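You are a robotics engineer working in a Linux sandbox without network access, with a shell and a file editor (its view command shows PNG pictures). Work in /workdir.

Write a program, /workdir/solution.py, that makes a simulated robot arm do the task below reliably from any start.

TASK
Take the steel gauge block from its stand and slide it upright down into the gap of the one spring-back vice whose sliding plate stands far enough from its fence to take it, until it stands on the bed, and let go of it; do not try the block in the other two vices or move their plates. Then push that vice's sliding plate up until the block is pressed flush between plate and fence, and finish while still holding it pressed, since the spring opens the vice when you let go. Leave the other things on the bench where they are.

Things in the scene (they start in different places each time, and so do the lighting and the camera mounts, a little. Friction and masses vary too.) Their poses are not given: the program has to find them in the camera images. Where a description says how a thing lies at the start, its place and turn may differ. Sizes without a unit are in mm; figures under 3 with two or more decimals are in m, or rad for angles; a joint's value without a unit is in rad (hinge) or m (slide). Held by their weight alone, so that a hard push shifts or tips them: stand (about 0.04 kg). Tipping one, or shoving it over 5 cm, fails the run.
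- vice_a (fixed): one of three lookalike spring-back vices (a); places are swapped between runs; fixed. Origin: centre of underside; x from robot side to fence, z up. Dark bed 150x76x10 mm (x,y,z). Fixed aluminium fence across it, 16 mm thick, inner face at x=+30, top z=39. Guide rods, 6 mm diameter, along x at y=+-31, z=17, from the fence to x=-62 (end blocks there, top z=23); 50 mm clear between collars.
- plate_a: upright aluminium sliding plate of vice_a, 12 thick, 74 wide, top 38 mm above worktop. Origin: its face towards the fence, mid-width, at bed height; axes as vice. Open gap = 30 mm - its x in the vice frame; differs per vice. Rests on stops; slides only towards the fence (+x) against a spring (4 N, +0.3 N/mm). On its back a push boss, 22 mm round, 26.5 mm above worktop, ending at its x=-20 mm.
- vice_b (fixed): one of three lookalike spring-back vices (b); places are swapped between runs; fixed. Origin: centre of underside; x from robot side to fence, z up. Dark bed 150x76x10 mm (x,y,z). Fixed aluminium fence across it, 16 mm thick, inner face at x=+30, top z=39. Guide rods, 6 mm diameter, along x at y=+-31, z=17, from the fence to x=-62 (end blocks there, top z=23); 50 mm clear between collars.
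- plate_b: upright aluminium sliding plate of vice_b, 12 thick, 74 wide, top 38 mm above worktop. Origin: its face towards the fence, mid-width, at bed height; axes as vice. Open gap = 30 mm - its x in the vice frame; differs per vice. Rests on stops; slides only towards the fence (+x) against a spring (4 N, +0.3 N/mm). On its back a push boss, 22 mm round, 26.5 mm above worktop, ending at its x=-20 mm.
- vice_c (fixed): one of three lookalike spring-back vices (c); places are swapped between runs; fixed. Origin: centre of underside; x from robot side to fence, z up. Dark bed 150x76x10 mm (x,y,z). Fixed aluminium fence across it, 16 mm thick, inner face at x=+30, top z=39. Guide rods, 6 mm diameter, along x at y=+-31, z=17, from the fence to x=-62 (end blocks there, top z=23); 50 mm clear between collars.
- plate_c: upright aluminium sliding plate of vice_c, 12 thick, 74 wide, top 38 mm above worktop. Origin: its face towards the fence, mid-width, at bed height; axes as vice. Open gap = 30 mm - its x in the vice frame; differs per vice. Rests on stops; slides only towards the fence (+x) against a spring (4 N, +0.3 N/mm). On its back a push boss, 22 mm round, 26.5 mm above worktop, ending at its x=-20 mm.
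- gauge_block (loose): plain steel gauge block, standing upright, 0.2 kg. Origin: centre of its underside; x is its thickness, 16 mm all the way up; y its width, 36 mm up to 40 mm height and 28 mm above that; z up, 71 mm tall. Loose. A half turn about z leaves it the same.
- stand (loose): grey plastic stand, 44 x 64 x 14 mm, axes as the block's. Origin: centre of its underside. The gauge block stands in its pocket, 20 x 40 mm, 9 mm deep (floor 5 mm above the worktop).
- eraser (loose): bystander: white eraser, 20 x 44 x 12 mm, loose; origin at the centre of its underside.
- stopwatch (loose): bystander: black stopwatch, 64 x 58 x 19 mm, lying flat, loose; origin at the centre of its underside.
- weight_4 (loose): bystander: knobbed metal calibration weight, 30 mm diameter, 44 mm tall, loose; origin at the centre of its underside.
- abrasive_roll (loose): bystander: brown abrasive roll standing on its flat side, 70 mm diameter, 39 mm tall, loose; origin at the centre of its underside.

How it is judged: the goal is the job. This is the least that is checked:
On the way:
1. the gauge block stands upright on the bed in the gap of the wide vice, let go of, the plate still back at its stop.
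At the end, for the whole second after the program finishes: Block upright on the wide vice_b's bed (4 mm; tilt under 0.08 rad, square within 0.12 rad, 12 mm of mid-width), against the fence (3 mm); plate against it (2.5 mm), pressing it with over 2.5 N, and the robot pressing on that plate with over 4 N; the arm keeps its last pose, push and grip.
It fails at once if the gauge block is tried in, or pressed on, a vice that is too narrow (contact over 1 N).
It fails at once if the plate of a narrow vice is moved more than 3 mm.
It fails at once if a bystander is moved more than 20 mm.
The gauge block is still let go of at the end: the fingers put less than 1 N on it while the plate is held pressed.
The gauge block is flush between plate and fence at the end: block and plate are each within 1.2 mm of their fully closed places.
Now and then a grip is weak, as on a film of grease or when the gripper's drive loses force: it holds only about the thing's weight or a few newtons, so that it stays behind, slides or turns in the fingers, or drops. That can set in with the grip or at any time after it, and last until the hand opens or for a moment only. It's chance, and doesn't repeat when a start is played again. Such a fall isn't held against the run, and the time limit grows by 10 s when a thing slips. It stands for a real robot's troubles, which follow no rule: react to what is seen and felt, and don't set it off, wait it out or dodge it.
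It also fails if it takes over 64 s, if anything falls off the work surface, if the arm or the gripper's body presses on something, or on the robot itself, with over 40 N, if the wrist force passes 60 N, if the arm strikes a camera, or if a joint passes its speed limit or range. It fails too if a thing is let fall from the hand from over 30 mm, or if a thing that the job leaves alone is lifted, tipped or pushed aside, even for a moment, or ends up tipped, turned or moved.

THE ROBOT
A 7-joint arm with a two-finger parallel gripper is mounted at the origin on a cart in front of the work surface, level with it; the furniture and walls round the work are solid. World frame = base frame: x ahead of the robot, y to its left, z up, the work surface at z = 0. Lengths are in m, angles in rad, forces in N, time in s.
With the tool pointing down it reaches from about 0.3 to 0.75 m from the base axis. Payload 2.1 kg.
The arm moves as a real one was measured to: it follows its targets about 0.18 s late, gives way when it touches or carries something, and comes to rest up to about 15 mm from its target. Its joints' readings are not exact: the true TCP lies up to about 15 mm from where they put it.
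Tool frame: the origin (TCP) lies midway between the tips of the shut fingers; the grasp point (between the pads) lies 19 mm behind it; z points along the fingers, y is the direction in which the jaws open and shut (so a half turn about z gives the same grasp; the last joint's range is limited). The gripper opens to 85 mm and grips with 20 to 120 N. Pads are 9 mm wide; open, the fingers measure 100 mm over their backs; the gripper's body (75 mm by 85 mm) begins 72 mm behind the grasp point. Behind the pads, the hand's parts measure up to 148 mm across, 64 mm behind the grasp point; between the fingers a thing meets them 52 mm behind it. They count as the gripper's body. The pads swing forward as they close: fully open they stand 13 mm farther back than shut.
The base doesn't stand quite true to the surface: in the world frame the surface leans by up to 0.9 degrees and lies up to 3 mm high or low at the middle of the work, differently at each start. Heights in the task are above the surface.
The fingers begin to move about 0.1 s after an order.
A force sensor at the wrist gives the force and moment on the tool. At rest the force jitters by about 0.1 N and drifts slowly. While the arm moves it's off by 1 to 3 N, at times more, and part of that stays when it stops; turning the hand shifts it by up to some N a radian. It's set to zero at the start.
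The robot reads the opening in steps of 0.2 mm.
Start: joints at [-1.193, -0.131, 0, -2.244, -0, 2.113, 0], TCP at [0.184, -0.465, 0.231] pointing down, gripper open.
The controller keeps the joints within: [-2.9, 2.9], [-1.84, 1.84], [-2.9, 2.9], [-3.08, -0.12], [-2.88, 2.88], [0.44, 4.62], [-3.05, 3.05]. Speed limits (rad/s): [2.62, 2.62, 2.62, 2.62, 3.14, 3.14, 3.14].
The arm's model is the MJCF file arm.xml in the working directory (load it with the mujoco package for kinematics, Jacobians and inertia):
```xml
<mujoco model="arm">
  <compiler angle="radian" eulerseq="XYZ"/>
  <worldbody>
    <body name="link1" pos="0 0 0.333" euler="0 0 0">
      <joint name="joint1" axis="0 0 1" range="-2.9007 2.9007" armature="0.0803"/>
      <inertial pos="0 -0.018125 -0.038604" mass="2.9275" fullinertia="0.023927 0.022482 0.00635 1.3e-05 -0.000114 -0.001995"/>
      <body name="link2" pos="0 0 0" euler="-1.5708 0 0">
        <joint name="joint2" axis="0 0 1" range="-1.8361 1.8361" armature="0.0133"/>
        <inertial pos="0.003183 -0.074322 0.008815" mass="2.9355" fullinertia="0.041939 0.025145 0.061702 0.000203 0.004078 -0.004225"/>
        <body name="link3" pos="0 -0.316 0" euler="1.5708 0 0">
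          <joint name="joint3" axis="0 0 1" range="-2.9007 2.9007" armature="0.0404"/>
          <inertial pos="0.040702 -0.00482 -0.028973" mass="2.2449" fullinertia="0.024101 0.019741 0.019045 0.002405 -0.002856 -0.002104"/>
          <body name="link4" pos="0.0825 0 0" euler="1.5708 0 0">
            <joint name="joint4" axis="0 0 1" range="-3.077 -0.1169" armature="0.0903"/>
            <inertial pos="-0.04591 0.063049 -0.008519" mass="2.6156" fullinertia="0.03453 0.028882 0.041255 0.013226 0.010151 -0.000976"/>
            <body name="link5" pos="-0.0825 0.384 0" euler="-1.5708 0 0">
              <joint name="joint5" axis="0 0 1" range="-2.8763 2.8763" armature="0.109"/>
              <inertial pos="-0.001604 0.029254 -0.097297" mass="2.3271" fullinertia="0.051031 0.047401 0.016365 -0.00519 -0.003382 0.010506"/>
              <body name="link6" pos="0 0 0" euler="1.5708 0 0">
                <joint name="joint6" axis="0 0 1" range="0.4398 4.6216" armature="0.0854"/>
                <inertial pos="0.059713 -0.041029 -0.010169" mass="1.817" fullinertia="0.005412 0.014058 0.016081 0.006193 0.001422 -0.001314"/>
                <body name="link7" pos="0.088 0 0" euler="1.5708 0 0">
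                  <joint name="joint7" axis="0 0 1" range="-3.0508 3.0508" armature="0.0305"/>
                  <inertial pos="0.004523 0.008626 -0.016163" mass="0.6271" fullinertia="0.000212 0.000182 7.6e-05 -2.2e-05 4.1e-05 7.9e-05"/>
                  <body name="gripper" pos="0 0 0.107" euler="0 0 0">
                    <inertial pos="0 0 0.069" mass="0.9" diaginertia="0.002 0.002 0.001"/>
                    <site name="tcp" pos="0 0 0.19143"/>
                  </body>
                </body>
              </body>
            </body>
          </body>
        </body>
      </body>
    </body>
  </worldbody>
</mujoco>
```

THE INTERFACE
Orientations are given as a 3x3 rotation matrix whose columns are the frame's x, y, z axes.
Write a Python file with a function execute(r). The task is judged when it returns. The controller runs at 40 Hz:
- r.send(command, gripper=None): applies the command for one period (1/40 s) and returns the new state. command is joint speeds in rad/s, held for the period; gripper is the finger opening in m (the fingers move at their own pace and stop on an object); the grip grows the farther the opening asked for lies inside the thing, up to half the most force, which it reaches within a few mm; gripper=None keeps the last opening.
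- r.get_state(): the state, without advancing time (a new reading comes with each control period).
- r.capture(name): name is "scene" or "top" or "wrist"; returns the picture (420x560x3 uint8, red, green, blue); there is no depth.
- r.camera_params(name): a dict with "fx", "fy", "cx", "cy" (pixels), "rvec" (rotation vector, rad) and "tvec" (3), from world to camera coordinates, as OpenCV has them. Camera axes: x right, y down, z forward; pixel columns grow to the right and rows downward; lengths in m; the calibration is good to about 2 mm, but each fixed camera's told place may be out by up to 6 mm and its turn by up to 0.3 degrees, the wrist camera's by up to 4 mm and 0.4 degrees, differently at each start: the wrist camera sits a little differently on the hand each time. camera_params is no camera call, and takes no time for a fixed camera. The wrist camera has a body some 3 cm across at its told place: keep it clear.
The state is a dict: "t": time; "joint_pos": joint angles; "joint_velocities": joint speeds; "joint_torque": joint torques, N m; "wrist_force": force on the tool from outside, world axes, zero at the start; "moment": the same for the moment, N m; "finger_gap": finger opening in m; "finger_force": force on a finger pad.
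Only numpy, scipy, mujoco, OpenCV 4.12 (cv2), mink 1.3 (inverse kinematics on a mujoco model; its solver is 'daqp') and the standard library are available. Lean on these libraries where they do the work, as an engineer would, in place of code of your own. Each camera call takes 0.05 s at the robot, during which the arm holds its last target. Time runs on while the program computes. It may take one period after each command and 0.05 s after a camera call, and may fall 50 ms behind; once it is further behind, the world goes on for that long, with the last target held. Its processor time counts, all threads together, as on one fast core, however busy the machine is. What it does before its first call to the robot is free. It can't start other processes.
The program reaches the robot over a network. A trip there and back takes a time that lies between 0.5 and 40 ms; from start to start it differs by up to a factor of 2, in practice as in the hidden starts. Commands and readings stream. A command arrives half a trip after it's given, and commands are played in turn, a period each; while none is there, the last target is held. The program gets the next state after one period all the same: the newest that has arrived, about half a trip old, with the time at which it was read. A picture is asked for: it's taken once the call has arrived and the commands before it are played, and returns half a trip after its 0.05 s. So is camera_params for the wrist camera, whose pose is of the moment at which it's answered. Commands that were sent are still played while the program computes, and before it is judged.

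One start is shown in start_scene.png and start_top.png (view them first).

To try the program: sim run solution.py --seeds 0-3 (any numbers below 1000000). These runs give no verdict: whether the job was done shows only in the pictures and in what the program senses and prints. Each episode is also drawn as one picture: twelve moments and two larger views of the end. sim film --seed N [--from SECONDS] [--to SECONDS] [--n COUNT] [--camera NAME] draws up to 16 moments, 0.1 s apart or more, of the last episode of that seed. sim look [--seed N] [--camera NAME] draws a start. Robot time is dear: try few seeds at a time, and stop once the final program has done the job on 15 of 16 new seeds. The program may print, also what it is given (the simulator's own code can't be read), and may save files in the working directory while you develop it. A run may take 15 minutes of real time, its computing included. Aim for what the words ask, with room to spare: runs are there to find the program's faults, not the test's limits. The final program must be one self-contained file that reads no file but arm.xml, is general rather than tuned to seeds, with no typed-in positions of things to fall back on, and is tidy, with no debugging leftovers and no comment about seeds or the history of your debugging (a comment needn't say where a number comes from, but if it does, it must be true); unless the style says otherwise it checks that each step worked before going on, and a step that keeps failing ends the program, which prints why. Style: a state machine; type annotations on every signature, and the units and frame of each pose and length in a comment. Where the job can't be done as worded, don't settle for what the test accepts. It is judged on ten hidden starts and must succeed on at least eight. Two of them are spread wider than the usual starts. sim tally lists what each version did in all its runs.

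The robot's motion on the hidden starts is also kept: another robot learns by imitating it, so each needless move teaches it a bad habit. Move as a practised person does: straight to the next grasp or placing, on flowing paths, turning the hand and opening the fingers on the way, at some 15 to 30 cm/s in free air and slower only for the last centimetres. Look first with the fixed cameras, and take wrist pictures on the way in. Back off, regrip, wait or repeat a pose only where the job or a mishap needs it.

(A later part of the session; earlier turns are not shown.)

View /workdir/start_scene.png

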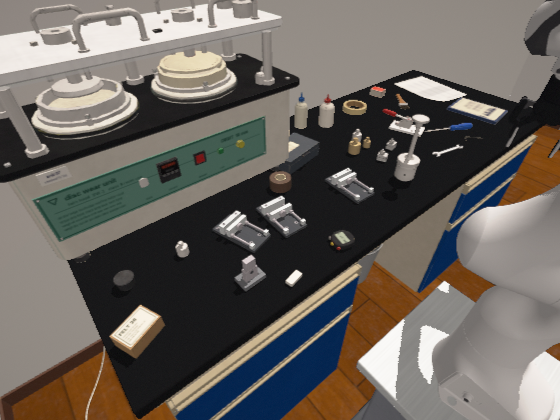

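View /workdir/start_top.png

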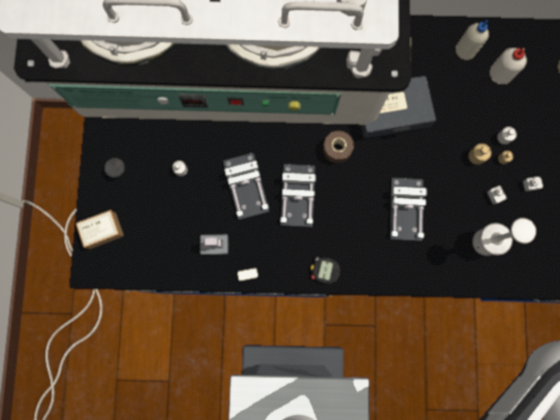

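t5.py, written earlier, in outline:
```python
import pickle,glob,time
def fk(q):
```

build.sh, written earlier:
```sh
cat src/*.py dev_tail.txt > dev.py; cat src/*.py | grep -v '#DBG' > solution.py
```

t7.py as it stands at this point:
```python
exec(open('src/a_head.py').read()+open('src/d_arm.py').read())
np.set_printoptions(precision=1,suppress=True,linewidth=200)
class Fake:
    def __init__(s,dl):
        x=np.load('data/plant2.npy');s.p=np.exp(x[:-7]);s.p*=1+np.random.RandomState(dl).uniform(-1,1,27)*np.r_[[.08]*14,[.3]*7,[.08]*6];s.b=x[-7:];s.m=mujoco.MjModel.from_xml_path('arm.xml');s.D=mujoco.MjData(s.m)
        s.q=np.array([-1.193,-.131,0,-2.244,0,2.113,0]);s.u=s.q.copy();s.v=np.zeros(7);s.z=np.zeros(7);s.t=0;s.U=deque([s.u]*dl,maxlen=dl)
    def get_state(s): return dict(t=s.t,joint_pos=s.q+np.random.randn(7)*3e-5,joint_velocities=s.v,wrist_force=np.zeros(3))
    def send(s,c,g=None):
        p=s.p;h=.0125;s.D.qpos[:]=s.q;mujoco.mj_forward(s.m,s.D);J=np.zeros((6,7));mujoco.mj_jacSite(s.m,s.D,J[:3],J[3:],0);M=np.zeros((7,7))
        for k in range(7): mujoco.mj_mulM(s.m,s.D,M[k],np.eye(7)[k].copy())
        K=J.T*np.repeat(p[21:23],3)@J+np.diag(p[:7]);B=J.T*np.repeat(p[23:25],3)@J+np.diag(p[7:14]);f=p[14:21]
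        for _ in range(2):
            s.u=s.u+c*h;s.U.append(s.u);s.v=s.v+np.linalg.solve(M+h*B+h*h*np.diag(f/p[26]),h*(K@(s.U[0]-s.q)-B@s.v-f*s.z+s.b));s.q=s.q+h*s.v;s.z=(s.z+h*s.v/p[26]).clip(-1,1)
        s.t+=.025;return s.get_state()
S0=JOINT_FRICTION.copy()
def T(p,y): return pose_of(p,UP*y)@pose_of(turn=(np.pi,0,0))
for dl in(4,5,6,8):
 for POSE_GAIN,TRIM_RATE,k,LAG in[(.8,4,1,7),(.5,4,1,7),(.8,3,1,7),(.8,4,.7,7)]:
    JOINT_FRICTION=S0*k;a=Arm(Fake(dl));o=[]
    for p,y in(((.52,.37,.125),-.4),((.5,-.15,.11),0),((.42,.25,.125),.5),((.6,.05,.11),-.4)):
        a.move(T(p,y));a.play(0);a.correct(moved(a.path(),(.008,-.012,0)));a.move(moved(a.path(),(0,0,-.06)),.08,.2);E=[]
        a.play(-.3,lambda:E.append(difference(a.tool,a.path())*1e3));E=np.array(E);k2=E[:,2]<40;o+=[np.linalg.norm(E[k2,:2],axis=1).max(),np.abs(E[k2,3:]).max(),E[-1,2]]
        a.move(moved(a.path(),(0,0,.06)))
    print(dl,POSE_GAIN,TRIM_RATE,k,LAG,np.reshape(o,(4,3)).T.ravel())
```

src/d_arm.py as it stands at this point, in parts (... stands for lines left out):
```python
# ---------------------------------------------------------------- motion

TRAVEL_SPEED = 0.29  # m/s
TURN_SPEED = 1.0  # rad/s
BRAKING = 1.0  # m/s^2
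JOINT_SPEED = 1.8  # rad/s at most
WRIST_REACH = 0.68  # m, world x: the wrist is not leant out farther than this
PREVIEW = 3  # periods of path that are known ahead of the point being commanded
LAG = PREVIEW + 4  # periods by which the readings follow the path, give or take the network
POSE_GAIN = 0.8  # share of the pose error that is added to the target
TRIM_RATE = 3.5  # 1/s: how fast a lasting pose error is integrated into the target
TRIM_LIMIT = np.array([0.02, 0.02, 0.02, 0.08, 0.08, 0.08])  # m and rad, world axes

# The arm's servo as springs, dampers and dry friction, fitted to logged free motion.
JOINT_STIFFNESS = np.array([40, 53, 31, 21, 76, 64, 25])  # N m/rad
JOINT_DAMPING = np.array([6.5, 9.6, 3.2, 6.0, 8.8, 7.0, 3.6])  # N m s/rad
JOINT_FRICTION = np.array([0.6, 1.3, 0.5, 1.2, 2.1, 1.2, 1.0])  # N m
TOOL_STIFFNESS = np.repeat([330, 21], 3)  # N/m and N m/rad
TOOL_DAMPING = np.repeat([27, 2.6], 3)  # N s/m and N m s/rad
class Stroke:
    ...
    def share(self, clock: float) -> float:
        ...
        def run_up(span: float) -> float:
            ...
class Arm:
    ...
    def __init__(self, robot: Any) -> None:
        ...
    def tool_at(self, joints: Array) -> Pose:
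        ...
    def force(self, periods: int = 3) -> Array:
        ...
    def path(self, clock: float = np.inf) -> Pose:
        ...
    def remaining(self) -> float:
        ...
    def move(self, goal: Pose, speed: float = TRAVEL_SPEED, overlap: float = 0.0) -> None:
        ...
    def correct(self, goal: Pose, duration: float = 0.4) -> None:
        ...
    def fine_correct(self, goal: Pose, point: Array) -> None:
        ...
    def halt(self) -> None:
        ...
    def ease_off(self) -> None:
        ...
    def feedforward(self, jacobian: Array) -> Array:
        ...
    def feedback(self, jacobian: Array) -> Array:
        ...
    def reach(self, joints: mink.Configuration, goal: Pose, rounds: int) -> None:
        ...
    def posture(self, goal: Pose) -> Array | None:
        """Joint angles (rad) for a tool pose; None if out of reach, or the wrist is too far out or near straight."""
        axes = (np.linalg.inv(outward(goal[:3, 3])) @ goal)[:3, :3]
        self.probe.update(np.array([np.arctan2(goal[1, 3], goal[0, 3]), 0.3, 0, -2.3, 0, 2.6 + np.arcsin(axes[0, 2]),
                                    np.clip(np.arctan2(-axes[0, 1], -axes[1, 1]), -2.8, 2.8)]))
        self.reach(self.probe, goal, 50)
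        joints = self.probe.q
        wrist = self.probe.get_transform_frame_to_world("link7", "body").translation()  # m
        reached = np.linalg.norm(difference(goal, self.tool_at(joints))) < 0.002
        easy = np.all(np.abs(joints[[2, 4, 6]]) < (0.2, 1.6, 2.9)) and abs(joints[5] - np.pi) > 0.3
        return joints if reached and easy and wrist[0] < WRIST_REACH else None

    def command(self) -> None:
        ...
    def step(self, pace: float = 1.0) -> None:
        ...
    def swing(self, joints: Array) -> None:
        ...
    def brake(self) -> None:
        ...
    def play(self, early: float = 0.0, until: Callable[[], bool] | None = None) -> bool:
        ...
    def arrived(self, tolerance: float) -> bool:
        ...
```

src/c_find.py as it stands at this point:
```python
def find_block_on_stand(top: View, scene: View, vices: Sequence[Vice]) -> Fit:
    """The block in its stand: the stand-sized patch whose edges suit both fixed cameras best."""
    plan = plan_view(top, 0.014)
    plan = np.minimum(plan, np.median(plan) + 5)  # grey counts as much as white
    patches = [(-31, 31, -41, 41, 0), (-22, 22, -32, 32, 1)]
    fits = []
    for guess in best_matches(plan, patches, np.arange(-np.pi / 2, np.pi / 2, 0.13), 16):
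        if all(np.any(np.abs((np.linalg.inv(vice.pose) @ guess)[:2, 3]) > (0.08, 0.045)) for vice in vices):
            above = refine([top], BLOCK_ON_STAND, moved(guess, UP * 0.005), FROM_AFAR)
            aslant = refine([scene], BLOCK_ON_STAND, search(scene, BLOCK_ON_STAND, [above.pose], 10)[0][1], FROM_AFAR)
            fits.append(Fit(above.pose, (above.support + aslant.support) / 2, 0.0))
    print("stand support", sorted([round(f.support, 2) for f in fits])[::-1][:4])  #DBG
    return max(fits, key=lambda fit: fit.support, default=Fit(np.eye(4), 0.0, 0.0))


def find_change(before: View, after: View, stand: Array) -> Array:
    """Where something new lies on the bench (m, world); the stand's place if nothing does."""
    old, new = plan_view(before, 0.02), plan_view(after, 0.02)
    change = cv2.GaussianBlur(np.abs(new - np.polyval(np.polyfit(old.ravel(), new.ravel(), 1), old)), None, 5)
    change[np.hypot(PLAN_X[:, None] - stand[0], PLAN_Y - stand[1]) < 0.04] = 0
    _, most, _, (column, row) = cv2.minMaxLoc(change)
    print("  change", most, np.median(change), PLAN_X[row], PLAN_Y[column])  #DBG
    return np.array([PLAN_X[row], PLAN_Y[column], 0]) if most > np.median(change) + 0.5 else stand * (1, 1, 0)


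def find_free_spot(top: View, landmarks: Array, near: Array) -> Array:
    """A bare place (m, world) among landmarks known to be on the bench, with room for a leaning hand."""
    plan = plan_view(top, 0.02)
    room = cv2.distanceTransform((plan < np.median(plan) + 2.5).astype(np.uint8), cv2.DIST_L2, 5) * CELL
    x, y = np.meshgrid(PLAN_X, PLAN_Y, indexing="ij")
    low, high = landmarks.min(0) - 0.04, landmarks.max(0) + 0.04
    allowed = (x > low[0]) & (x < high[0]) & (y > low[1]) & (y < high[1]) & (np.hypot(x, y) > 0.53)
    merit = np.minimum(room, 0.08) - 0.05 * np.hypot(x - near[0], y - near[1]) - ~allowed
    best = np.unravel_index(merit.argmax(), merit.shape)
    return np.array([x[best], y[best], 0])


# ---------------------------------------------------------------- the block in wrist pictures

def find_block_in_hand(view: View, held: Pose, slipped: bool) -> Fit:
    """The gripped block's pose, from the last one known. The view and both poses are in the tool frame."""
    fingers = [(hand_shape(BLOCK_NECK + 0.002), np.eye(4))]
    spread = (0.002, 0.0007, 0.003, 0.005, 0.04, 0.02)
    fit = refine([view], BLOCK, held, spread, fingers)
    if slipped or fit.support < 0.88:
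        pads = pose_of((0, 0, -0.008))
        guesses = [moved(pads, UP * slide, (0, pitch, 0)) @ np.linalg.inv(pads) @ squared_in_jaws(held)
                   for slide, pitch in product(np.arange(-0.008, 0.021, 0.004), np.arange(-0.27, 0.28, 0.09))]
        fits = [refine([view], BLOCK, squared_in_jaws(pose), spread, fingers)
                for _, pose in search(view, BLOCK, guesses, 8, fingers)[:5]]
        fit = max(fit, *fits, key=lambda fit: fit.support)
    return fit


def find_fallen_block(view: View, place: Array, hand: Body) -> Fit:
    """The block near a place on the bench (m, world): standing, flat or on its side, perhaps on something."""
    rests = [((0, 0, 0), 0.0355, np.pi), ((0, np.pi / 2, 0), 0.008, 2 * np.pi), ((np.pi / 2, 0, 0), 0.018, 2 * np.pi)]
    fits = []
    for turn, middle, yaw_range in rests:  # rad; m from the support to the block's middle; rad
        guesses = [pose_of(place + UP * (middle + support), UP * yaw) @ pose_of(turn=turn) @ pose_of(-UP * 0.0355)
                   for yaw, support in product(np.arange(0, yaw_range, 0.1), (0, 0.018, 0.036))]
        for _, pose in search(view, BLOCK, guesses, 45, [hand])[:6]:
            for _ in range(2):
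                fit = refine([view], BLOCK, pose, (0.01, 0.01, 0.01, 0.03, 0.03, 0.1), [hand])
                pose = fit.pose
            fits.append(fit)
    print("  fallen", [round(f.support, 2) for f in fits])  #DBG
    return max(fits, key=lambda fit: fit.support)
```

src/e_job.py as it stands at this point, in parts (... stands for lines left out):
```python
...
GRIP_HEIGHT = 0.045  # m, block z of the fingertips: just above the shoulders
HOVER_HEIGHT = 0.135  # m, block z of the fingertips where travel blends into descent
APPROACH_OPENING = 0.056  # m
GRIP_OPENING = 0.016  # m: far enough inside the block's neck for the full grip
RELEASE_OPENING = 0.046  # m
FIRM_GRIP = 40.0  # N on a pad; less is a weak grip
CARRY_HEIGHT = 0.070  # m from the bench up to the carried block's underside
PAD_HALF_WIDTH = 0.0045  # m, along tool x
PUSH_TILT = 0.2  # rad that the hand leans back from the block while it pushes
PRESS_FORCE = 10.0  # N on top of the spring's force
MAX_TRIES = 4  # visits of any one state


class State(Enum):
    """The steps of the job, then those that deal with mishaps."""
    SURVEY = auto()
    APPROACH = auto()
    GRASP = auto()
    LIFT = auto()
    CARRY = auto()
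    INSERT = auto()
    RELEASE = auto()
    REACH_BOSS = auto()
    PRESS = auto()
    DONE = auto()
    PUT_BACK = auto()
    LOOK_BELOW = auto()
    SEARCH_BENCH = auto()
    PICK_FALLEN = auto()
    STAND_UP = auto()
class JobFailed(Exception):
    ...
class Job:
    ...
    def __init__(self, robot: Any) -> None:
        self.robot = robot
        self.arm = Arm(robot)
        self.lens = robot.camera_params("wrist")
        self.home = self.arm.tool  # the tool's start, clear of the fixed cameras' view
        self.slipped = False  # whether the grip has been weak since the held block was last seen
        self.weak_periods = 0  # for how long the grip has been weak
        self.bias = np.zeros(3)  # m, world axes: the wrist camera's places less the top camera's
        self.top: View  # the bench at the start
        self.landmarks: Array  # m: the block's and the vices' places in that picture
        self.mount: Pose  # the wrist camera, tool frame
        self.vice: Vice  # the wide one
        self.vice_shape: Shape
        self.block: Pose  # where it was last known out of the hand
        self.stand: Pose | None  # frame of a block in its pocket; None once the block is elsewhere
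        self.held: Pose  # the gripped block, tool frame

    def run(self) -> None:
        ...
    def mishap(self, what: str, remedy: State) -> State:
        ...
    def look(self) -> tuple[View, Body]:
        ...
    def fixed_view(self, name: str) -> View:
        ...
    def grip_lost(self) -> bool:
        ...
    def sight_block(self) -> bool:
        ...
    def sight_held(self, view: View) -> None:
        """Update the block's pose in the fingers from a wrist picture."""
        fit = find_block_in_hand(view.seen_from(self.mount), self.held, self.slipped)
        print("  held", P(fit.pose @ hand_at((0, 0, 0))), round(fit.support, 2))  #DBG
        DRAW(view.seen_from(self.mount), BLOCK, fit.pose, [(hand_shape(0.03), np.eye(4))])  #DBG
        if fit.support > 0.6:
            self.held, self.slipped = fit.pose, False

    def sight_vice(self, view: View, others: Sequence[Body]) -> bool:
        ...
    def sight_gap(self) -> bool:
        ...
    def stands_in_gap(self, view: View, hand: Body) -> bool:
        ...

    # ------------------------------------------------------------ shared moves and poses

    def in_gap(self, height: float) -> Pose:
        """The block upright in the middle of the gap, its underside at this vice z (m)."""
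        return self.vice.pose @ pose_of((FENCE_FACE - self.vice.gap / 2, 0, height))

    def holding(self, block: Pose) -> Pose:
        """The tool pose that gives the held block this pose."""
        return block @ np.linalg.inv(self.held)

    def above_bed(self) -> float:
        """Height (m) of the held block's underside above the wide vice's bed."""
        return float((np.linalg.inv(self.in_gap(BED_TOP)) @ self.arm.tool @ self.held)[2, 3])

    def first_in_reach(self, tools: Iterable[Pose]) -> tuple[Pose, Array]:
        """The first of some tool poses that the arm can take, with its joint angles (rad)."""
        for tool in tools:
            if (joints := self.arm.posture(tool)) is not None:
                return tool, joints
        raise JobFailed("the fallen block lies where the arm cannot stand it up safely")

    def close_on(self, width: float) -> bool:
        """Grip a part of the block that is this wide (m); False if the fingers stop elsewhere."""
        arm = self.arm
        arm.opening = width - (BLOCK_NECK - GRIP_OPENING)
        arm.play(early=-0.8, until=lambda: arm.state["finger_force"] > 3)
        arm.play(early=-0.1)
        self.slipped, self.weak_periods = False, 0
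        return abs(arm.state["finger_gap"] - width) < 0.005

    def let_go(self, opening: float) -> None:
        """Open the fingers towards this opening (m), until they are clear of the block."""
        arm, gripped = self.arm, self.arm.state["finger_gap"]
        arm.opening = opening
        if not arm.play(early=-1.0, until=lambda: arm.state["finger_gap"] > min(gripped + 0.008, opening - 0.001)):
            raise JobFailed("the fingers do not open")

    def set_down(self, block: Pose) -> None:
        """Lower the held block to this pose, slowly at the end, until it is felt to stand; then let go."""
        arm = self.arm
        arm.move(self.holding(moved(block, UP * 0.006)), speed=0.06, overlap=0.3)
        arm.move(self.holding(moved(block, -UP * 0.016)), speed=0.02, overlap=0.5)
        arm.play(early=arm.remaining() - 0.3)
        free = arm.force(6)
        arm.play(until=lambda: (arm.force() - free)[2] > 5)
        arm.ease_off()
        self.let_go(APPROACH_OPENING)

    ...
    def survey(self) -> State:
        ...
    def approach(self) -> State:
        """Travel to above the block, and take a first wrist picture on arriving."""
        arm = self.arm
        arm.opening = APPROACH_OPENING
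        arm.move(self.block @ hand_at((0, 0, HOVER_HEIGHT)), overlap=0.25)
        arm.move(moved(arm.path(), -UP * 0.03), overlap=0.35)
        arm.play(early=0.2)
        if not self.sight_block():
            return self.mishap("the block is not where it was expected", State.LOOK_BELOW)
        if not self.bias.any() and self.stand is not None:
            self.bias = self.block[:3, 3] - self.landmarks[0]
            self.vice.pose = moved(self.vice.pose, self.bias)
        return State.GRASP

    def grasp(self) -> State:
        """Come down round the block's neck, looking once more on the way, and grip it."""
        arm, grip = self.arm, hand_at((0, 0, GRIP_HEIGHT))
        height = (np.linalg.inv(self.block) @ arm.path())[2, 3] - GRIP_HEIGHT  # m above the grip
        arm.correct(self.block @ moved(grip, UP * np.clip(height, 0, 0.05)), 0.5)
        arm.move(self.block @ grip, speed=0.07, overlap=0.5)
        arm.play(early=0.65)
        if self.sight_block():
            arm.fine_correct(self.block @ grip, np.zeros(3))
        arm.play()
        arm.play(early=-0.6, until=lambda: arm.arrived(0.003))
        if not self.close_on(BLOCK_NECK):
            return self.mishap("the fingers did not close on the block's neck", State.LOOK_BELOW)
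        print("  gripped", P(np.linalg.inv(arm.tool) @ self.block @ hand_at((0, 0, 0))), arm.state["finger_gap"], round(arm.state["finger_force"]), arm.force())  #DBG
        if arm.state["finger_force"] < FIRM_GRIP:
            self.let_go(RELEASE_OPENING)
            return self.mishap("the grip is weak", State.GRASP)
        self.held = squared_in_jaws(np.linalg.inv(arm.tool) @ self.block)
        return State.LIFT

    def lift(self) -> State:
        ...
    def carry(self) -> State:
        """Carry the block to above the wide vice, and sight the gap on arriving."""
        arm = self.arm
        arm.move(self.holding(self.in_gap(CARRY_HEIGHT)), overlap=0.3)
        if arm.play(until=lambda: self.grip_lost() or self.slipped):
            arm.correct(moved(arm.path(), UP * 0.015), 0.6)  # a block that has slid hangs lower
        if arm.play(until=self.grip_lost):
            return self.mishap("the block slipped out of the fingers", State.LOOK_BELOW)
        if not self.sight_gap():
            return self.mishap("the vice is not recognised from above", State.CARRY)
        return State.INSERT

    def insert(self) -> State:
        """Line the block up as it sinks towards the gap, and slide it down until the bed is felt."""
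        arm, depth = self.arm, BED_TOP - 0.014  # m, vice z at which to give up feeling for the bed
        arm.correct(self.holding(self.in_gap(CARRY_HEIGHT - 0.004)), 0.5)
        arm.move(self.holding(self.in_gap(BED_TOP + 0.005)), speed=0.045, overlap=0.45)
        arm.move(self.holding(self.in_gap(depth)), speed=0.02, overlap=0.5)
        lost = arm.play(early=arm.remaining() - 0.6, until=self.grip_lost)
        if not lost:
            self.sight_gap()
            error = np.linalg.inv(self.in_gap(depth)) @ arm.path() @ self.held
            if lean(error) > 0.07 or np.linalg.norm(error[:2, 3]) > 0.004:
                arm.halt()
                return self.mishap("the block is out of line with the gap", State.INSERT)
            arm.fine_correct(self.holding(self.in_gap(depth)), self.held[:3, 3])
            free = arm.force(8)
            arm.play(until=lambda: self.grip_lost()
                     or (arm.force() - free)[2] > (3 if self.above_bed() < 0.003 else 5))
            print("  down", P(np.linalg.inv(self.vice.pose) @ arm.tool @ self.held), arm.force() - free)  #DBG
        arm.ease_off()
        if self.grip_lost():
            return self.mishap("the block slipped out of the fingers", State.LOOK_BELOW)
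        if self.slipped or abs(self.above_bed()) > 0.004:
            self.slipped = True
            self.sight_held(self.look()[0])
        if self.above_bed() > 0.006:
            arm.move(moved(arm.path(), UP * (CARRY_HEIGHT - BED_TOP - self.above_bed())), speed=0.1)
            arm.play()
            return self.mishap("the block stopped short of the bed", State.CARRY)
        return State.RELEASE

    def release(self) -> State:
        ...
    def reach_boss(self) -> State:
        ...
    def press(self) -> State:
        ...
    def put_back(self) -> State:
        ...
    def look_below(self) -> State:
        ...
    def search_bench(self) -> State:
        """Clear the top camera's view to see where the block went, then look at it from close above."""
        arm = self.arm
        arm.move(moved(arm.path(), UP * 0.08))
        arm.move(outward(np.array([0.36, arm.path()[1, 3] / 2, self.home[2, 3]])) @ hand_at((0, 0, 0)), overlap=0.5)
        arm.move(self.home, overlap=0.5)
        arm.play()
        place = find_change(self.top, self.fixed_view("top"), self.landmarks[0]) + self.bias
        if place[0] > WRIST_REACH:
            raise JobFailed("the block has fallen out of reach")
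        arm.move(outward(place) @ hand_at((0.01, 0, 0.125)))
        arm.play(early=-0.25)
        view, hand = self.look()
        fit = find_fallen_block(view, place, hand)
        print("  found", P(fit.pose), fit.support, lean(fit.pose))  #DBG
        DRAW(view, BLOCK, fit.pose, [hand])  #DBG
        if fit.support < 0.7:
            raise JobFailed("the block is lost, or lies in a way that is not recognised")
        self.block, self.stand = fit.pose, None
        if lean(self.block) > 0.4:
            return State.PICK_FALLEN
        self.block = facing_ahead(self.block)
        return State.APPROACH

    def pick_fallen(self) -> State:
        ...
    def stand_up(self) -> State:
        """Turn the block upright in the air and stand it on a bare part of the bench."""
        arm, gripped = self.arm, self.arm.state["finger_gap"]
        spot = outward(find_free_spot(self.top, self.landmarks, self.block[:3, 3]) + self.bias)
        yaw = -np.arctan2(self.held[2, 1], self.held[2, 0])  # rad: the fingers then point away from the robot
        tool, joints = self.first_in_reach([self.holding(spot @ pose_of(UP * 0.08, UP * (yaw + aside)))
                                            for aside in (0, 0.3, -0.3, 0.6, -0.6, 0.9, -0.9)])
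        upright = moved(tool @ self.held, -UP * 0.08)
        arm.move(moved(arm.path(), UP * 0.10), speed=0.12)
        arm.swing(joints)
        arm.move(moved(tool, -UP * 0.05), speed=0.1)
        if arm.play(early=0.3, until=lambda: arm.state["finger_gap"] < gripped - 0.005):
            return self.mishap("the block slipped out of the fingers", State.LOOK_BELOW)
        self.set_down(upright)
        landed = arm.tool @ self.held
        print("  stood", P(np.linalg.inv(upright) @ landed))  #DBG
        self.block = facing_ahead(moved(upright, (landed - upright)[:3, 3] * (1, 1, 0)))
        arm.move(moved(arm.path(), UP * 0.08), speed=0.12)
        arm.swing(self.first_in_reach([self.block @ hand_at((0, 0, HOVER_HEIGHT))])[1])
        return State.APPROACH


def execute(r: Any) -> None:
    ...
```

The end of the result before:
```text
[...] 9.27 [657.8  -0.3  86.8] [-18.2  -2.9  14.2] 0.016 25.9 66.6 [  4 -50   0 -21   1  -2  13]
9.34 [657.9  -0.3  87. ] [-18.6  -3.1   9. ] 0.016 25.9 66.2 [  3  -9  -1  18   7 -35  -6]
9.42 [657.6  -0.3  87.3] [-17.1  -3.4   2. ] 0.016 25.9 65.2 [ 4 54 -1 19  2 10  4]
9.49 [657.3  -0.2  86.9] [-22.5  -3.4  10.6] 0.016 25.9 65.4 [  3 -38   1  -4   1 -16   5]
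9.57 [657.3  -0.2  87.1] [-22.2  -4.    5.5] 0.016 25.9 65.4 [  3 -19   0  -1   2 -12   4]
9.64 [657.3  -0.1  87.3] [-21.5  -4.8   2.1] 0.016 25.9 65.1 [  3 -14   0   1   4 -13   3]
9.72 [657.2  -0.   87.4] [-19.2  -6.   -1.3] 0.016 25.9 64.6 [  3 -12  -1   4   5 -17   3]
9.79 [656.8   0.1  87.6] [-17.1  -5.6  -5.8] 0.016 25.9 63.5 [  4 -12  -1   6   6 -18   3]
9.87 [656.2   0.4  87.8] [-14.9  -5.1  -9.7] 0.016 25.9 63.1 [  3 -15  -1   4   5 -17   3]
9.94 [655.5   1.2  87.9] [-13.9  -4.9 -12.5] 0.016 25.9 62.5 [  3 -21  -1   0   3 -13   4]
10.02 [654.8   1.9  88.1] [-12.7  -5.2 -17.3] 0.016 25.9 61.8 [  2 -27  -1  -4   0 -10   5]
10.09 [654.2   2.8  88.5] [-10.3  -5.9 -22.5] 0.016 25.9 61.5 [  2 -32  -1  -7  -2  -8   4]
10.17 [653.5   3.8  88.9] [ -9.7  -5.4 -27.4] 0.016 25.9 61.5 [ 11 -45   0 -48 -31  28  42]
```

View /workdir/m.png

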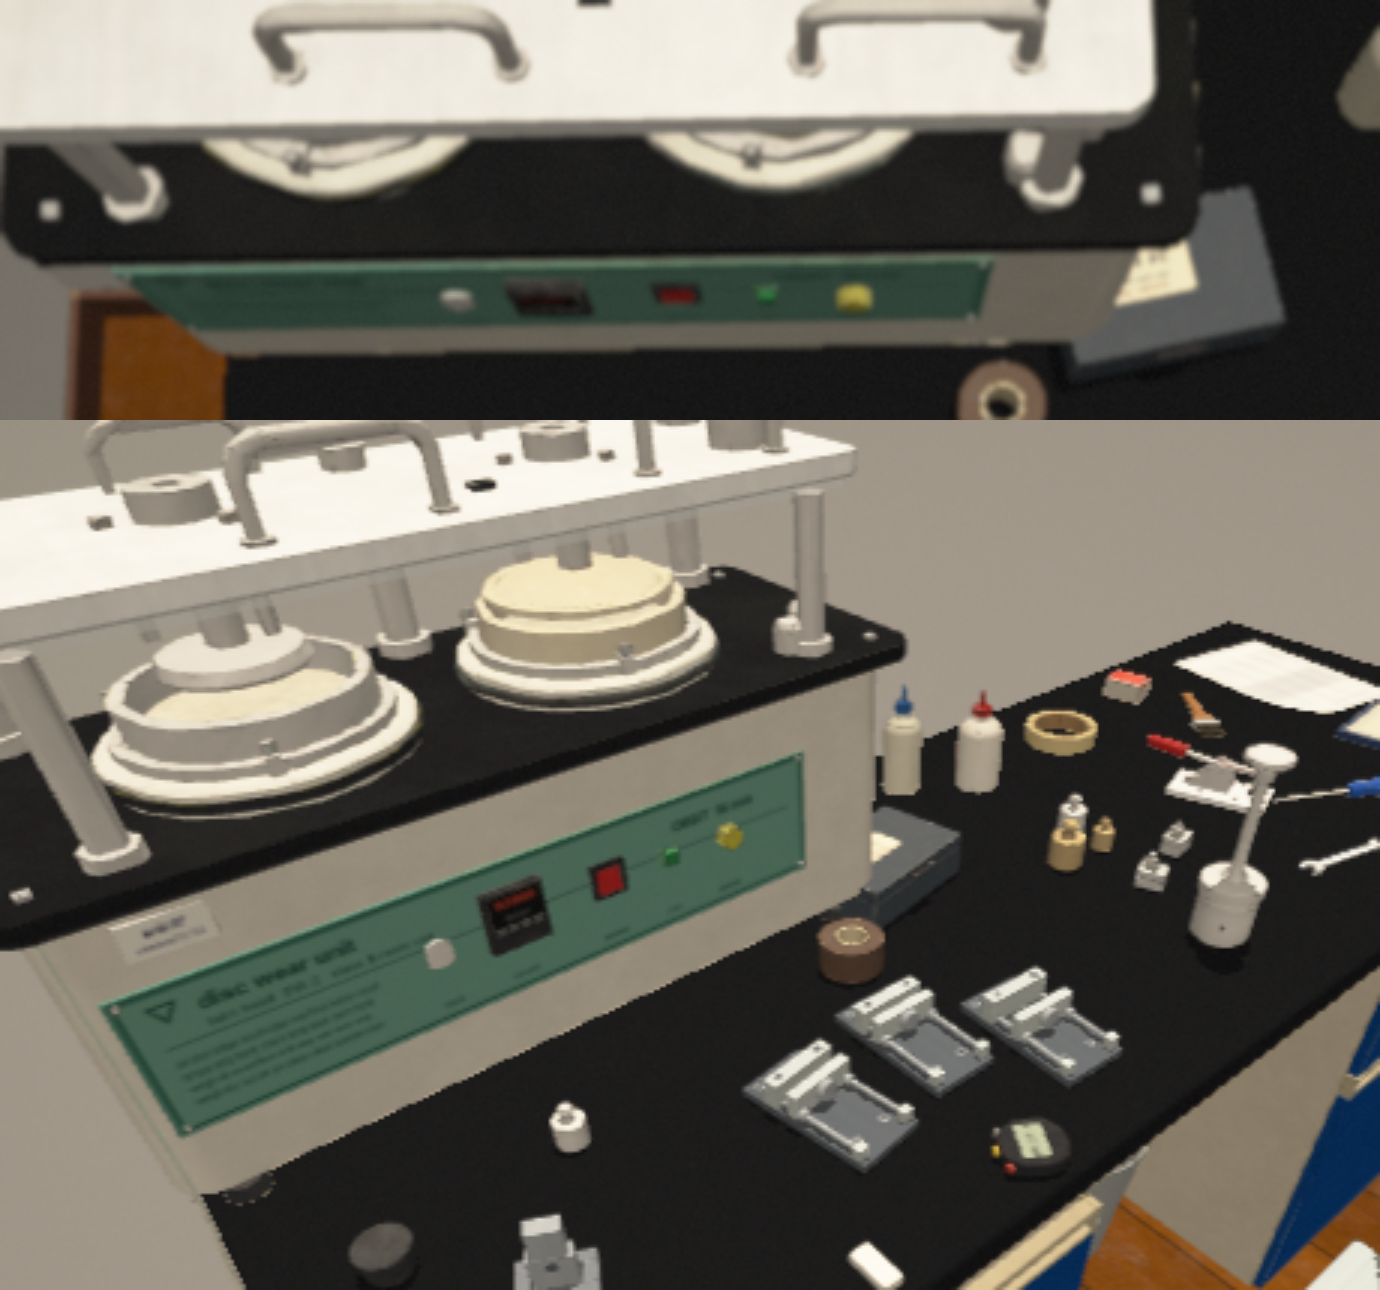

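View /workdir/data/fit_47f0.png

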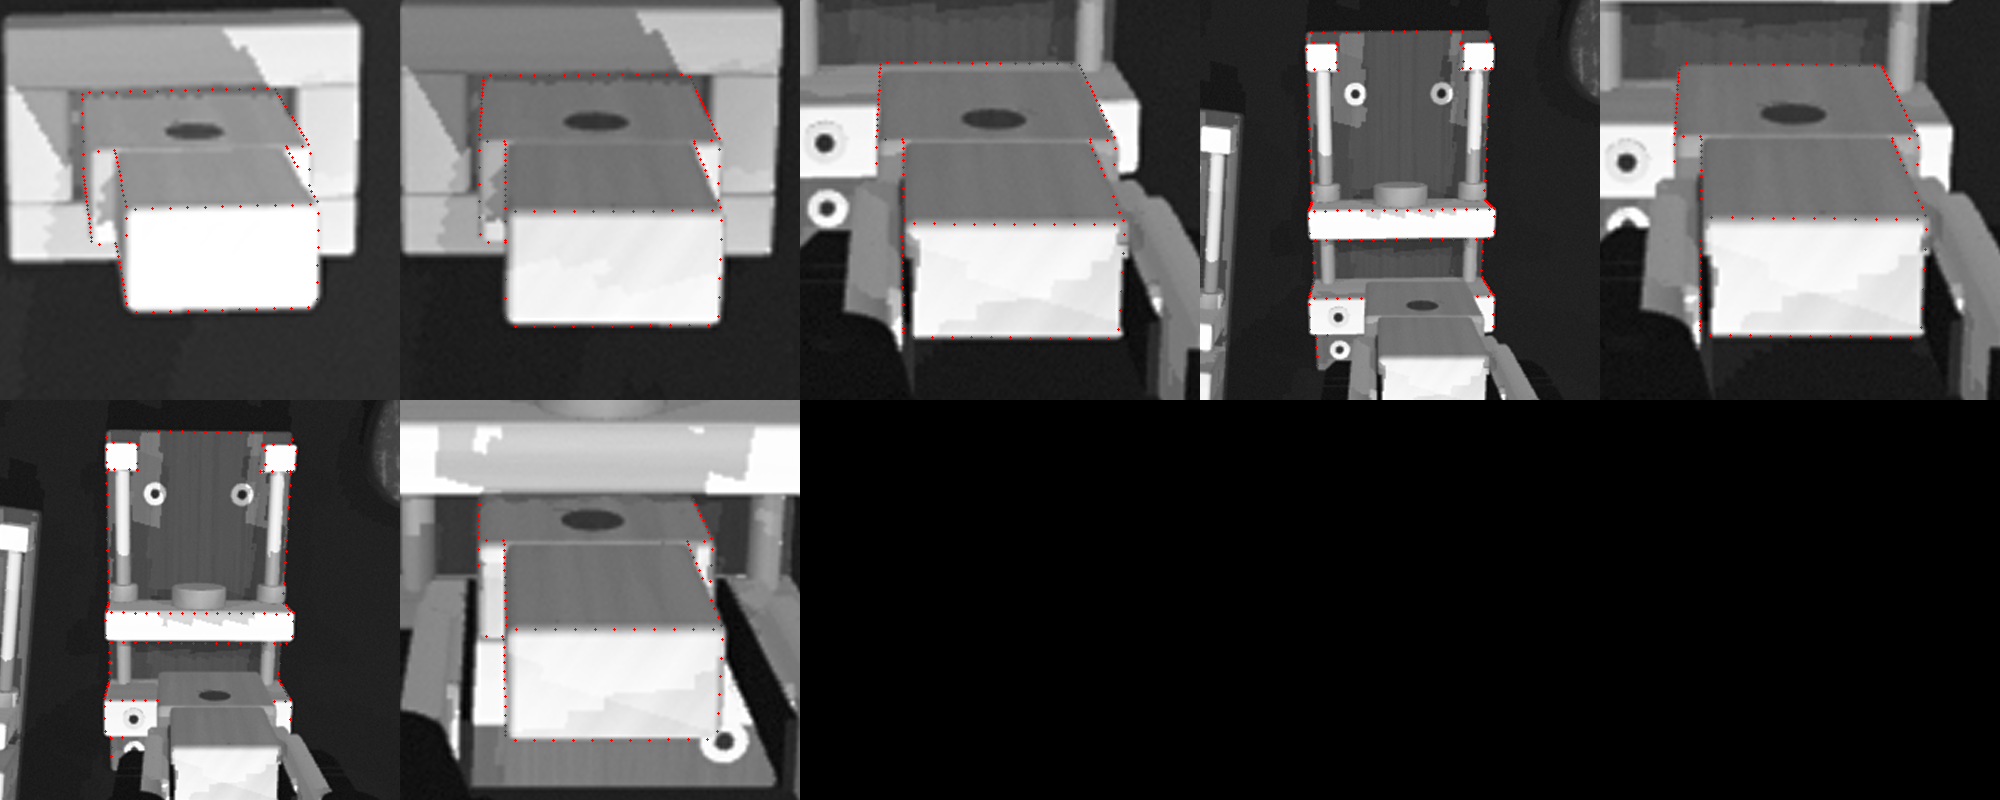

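```bash
cd /workdir; python - <<'E'
from t5 import *
d=S[0];T=View(*d['top']);C=View(*d['scene'])
def tri(T,C,a,b):
    r1=T.rays(np.array([a]))[0];r2=C.rays(np.array([b]))[0];t=np.linalg.lstsq(np.c_[r1,-r2],C.eye-T.eye)[0];return (T.eye+t[0]*r1)*1e3,(C.eye+t[1]*r2)*1e3
print('screw R',tri(T,C,(1151/3,193/3),(870/3,216/3)));print('screw L',tri(T,C,(50/3,209/3),(20/3,476/3)));print('upper',tri(T,C,(1143/3,108/3),(855/3,32/3)))
for z in(.26,.27,.28,.29):
    r=T.rays(np.array([[250,253/3]]))[0];print(z,(T.eye+r*(z-T.eye[2])/r[2])*1e3)
I=[cv2.imread(f'pics/{n}.png')[675:975,600:1100] for n in('film_11_3','film_23_24','film_21_20','film_20_14')]
cv2.imwrite('m.png',cv2.resize(np.vstack([np.hstack(I[:2]),np.hstack([cv2.imread(f'pics/{n}.png')[775:1075,700:1200] for n in('film_21_20','film_5_0')])]),None,fx=1.8,fy=1.8))
E
```

View /workdir/m.png

```text
screw R (array([ 759.9, -154.5,  313.8]), array([ 759.4, -155.1,  313.7]))
screw L (array([759.3, 543.8, 318.7]), array([758.5, 539.9, 316.5]))
upper (array([ 746. , -122. ,  472.1]), array([ 746. , -122. ,  472.1]))
0.26 [743.9 105.1 260. ]
0.27 [740.3 104.5 270. ]
0.28 [736.7 103.9 280. ]
0.29 [733.1 103.3 290. ]
```

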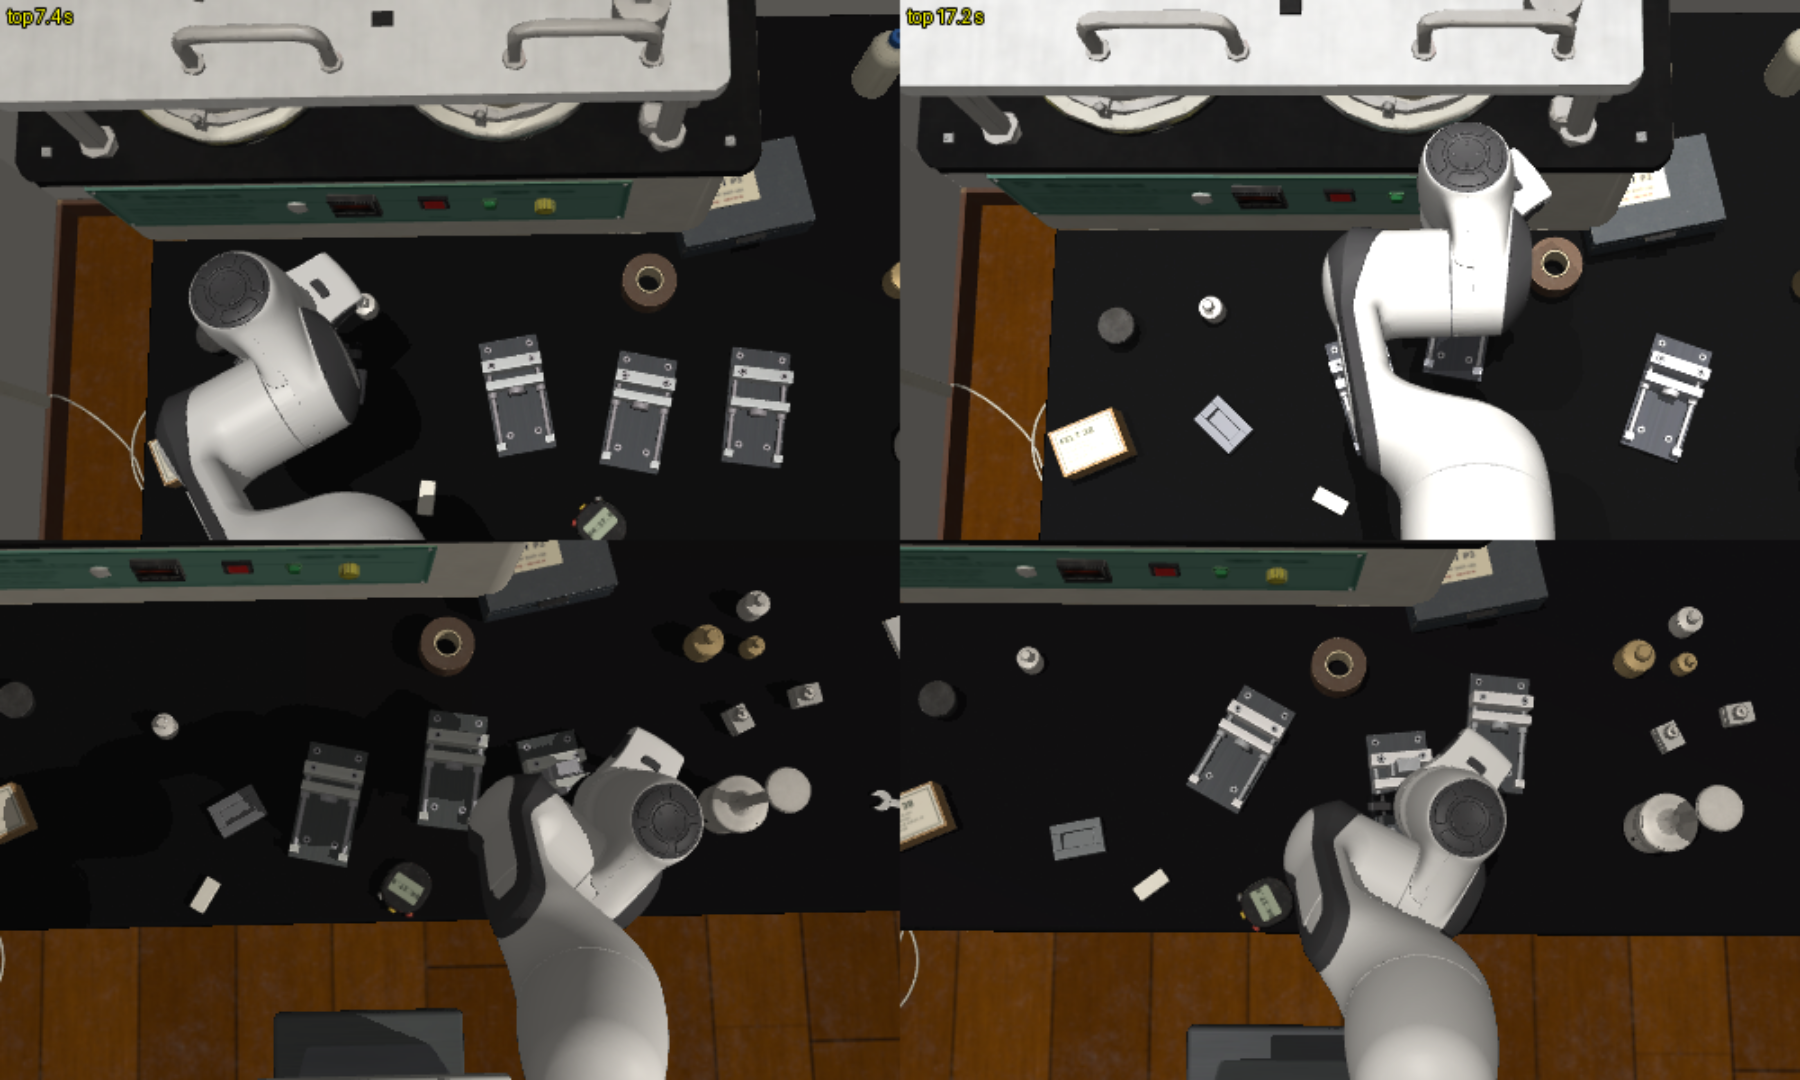

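```bash
cd /workdir; python - <<'E'
def edit(p,*pairs):
    s=open(p).read()
    for a,b in pairs:
        assert a in s,a
        s=s.replace(a,b)
    open(p,'w').write(s)
edit('src/d_arm.py',
("WRIST_REACH = 0.68  # m, world x: the wrist is not leant out farther than this\n",
'''FREE_DEPTH = 0.715  # m, world x: the arm stays short of this, clear of the machine at the back of the bench
BRACKET = (0.20, 0.09)  # m behind the fingertips (tool z) and m of radius: the widest part of the wrist
WRIST_CAP = (0.37, 0.05)  # m, likewise: the wrist's far end
'''),
('''        wrist = self.probe.get_transform_frame_to_world("link7", "body").translation()  # m
''','''        clear = all(apply(goal, -UP * behind)[0] + radius < FREE_DEPTH for behind, radius in (BRACKET, WRIST_CAP))
'''),("wrist[0] < WRIST_REACH","clear"))
edit('src/c_find.py',
('''    spread = (0.002, 0.0007, 0.003, 0.005, 0.04, 0.02)
    fit = refine([view], BLOCK, held, spread, fingers)
''','''    fit = refine([view], BLOCK, held, (0.0005, 0.0005, 0.0005, 0.002, 0.002, 0.01), fingers)
'''),
("        pads = ","        spread = (0.002, 0.0007, 0.003, 0.005, 0.04, 0.02)\n        pads = "),
("        fit = max(fit, *fits, key=lambda fit: fit.support)\n","""        shifted = max(fits, key=lambda fit: fit.support)
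        if shifted.support > fit.support + (0.02 if slipped else 0.12):
            return shifted
"""))
edit('src/e_job.py',
("PUSH_TILT = 0.2  # rad that the hand leans back from the block while it pushes","TILT = 0.2  # rad that the hand leans back towards the robot, at least"),
("PUSH_TILT","TILT"),
("whether the grip has been weak since the held block was last seen","whether the present grip has been weak"),
("self.held, self.slipped = fit.pose, False","self.held = fit.pose"),
('''    def holding(''','''    def over(self, block: Pose, height: float) -> Pose:
        """The tool at a block z (m), leaning back enough to stay in free space both there and at the gap."""
        behind, radius = BRACKET
        excess = max((place[0, 3] + radius + 0.025 - FREE_DEPTH) / max(place[0, 0], 0.5)
                     for place in (block, self.in_gap(BED_TOP)))  # m
        return block @ hand_at((0, 0, GRIP_HEIGHT), np.clip(excess / behind, TILT, 0.5)) @ pose_of((0, 0, 0))

    def holding('''),
("        return block @ hand_at((0, 0, GRIP_HEIGHT), np.clip(excess / behind, TILT, 0.5)) @ pose_of((0, 0, 0))",
"        tilt = np.clip(excess / behind, TILT, 0.5)\n        return block @ hand_at((0.012 * np.tan(tilt), 0, height), tilt)  # the pads cross the neck's middle"),
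("arm.move(self.block @ hand_at((0, 0, HOVER_HEIGHT)),","arm.move(self.over(self.block, HOVER_HEIGHT),"),
("[self.block @ hand_at((0, 0, HOVER_HEIGHT))]","[self.over(self.block, HOVER_HEIGHT)]"),
('''        arm, grip = self.arm, hand_at((0, 0, GRIP_HEIGHT))
        height = (np.linalg.inv(self.block) @ arm.path())[2, 3] - GRIP_HEIGHT  # m above the grip
        arm.correct(self.block @ moved(grip, UP * np.clip(height, 0, 0.05)), 0.5)
        arm.move(self.block @ grip,''','''        arm = self.arm
        height = (np.linalg.inv(self.block) @ arm.path())[2, 3]  # m, block z
        arm.correct(self.over(self.block, np.clip(height, GRIP_HEIGHT, GRIP_HEIGHT + 0.05)), 0.5)
        arm.move(self.over(self.block, GRIP_HEIGHT),'''),
("fine_correct(self.block @ grip,","fine_correct(self.over(self.block, GRIP_HEIGHT),"),
('''        if place[0] > WRIST_REACH:
            raise JobFailed("the block has fallen out of reach")
        arm.move(outward(place) @ hand_at((0.01, 0, 0.125)))
''','''        arm.move(self.first_in_reach([self.over(outward(place), 0.125)])[0])
'''),
("the arm cannot stand it up safely","the arm cannot safely get at it"),
('''            arm.play(until=lambda: self.grip_lost()
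''','''            arm.play(until=lambda: self.grip_lost() or self.misses_mouth()
'''),
('''    def first_in_reach(''','''    def misses_mouth(self) -> bool:
        """Whether the held block, just above the gap, is about to come down on the plate or the fence."""
        aside, _, above = (np.linalg.inv(self.in_gap(FENCE_TOP)) @ self.arm.tool @ self.held)[:3, 3]  # m, vice axes
        return 0 < above < 0.005 and abs(aside) > (self.vice.gap - BLOCK_THICKNESS) / 2 - 0.0005

    def first_in_reach('''),
("the fingers do not open","the fingers do not open"),
)
E
sh build.sh; for s in 24-25 6; do sim run dev.py --seeds $s | grep -v -e '^ *\[' -e printed -e support; done
```

```text
seed 24: ran (15.8 s, 0.54 s of it while the program computed)
  peaks (forces smoothed over 0.04 s; joint_speed as a share of its limit): {'wrist_N': 17.25, 'joint_speed': 0.48}
    tag 9d4d
       gaps [24.2, 11.2, 9.2] [ 636.1   26.2   -0.3   -0.1   -0.3 -166.4] [ 501.   328.3    5.1    0.4   -0.1 -744.3] 0.95
      block [ 516.2  317.    12.6   19.7  -21.6 -747.2] 0.97
      block [ 515.3  318.2   13.5   18.6  -29.4 -754.9] 0.84
      gripped [ -19.4    0.6   41.6   -1.5 -342.1    8.1] 0.025872 62 [-0.2  0.2  0.8]
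      held [ -19.8    0.1   41.9    2.3 -341.5    6.1] 0.83
      vice [ 648.6   12.4    5.7    0.4  -17.1 -161.3] 0.89 -0.3 block in vice [ 17.9   5.8  69.1   1.1  18.7 -15. ]
      held [ -19.8    0.1   41.8    3.  -340.8    6.3] 0.85
      vice [ 648.5   12.8    5.7    4.6  -17.9 -160.8] 0.87 -0.3 block in vice [16.8  1.2 58.3 -2.7  3.4 -1.2]
      down [17.7  0.  10.1 -2.5 -2.8  0.1] [0.3 0.6 3.2]
      in gap [  1.8  -0.2   0.9  -6.2 -37.8 -20.7] 0.82
      pressed [ -10.7   -0.8   27.    -4.7 -188.6   -3.2] [-16.6   5.4   0.9] 24.9
    Done: the plate is held against the block with 17.3 N.
seed 25: ran (15.32 s, 0.52 s of it while the program computed)
  peaks (forces smoothed over 0.04 s; joint_speed as a share of its limit): {'wrist_N': 17.78, 'joint_speed': 0.49}
    tag 187c
       gaps [24.0, 10.5, 9.0] [ 531.1 -162.9   -0.3   -0.1    0.1  122.6] [ 610.3  163.2    4.9   -0.1    0.1 -510.9] 0.95
      block [ 625.1  158.9    7.   -17.3   -3.3 -506. ] 0.92
      block [ 624.5  159.9    6.9  -13.6    2.5 -501.6] 0.98
      gripped [ -11.7   -0.3   44.3    1.2 -207.5   -4. ] 0.025872 62 [-0.3 -0.2  2.3]
      held [ -11.6    0.3   44.4   -0.  -206.1    7.4] 0.81
      vice [ 539.8 -169.9    5.5  -21.4   13.   119.1] 0.91 -0.3 block in vice [ 24.    4.7  65.8  20.2 -12.5 -10. ]
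      held [ -11.5    0.2   44.5    1.  -205.1   12.6] 0.82
      vice [ 539.8 -169.9    5.2  -25.3   26.8  118.6] 0.97 -0.8 block in vice [ 17.8   1.6  59.7   9.5 -14.5  -2.2]
      down [ 18.3  -1.7   8.4   2.6 -18.5  -6.3] [-1.   0.3  3.2]
      in gap [-1.8 -2.1 -2.2 -9.  27.5 -2.9] 0.93
      pressed [  -9.7    0.1   26.6    4.3 -192.8    8. ] [-16.9  -5.6   1. ] 22.1
    Done: the plate is held against the block with 17.5 N.
seed 24 drawn, picture: /workdir/pics/film_26_24.png
seed 25 drawn, picture: /workdir/pics/film_26_25.png
2 run
seed 6: ran (16.26 s, 0.38 s of it while the program computed)
  peaks (forces smoothed over 0.04 s; joint_speed as a share of its limit): {'wrist_N': 17.46, 'joint_speed': 0.4}
    tag a4a9
       gaps [24.0, 11.2, 9.2] [626.2  -4.3  -0.3   0.   -0.1 -64.8] [394.6 363.5   5.    0.8   0.9 132.2] 0.95
      block [404.  365.   11.8   5.3  -7.5 159.4] 0.94
      block [402.6 365.5  12.2   4.8  -7.9 163.5] 0.92
      gripped [ -16.4    0.6   42.6   -2.4 -270.    -4.1] 0.025872 61 [-1.6 -0.6  0.7]
      held [ -16.3    0.1   42.4    2.2 -268.8   12. ] 0.95
      vice [632.   -8.8   5.4  -8.2  -4.7 -62.8] 0.94 -0.4 block in vice [ 17.5   8.7  69.6  10.8   5.4 -11. ]
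      held [ -16.2    0.1   42.5    3.1 -267.8   13.5] 0.92
      vice [632.   -8.6   5.1  -7.2  -6.5 -62.3] 0.95 -0.4 block in vice [17.8  1.7 58.8  2.9  3.  -1.5]
      down [19.2  0.5  9.3  0.9 -4.1 -1.4] [-0.9  0.2  3.2]
      in gap [  2.8   0.8  -0.6  -0.1 -24.8  15.4] 0.87
      pressed [ -10.9   -1.7   27.    -3.4 -186.1   -4.9] [-17.3   1.5   0.8] 26.3
    Done: the plate is held against the block with 17.4 N.
seed 6 drawn, picture: /workdir/pics/film_27_6.png
1 run
```

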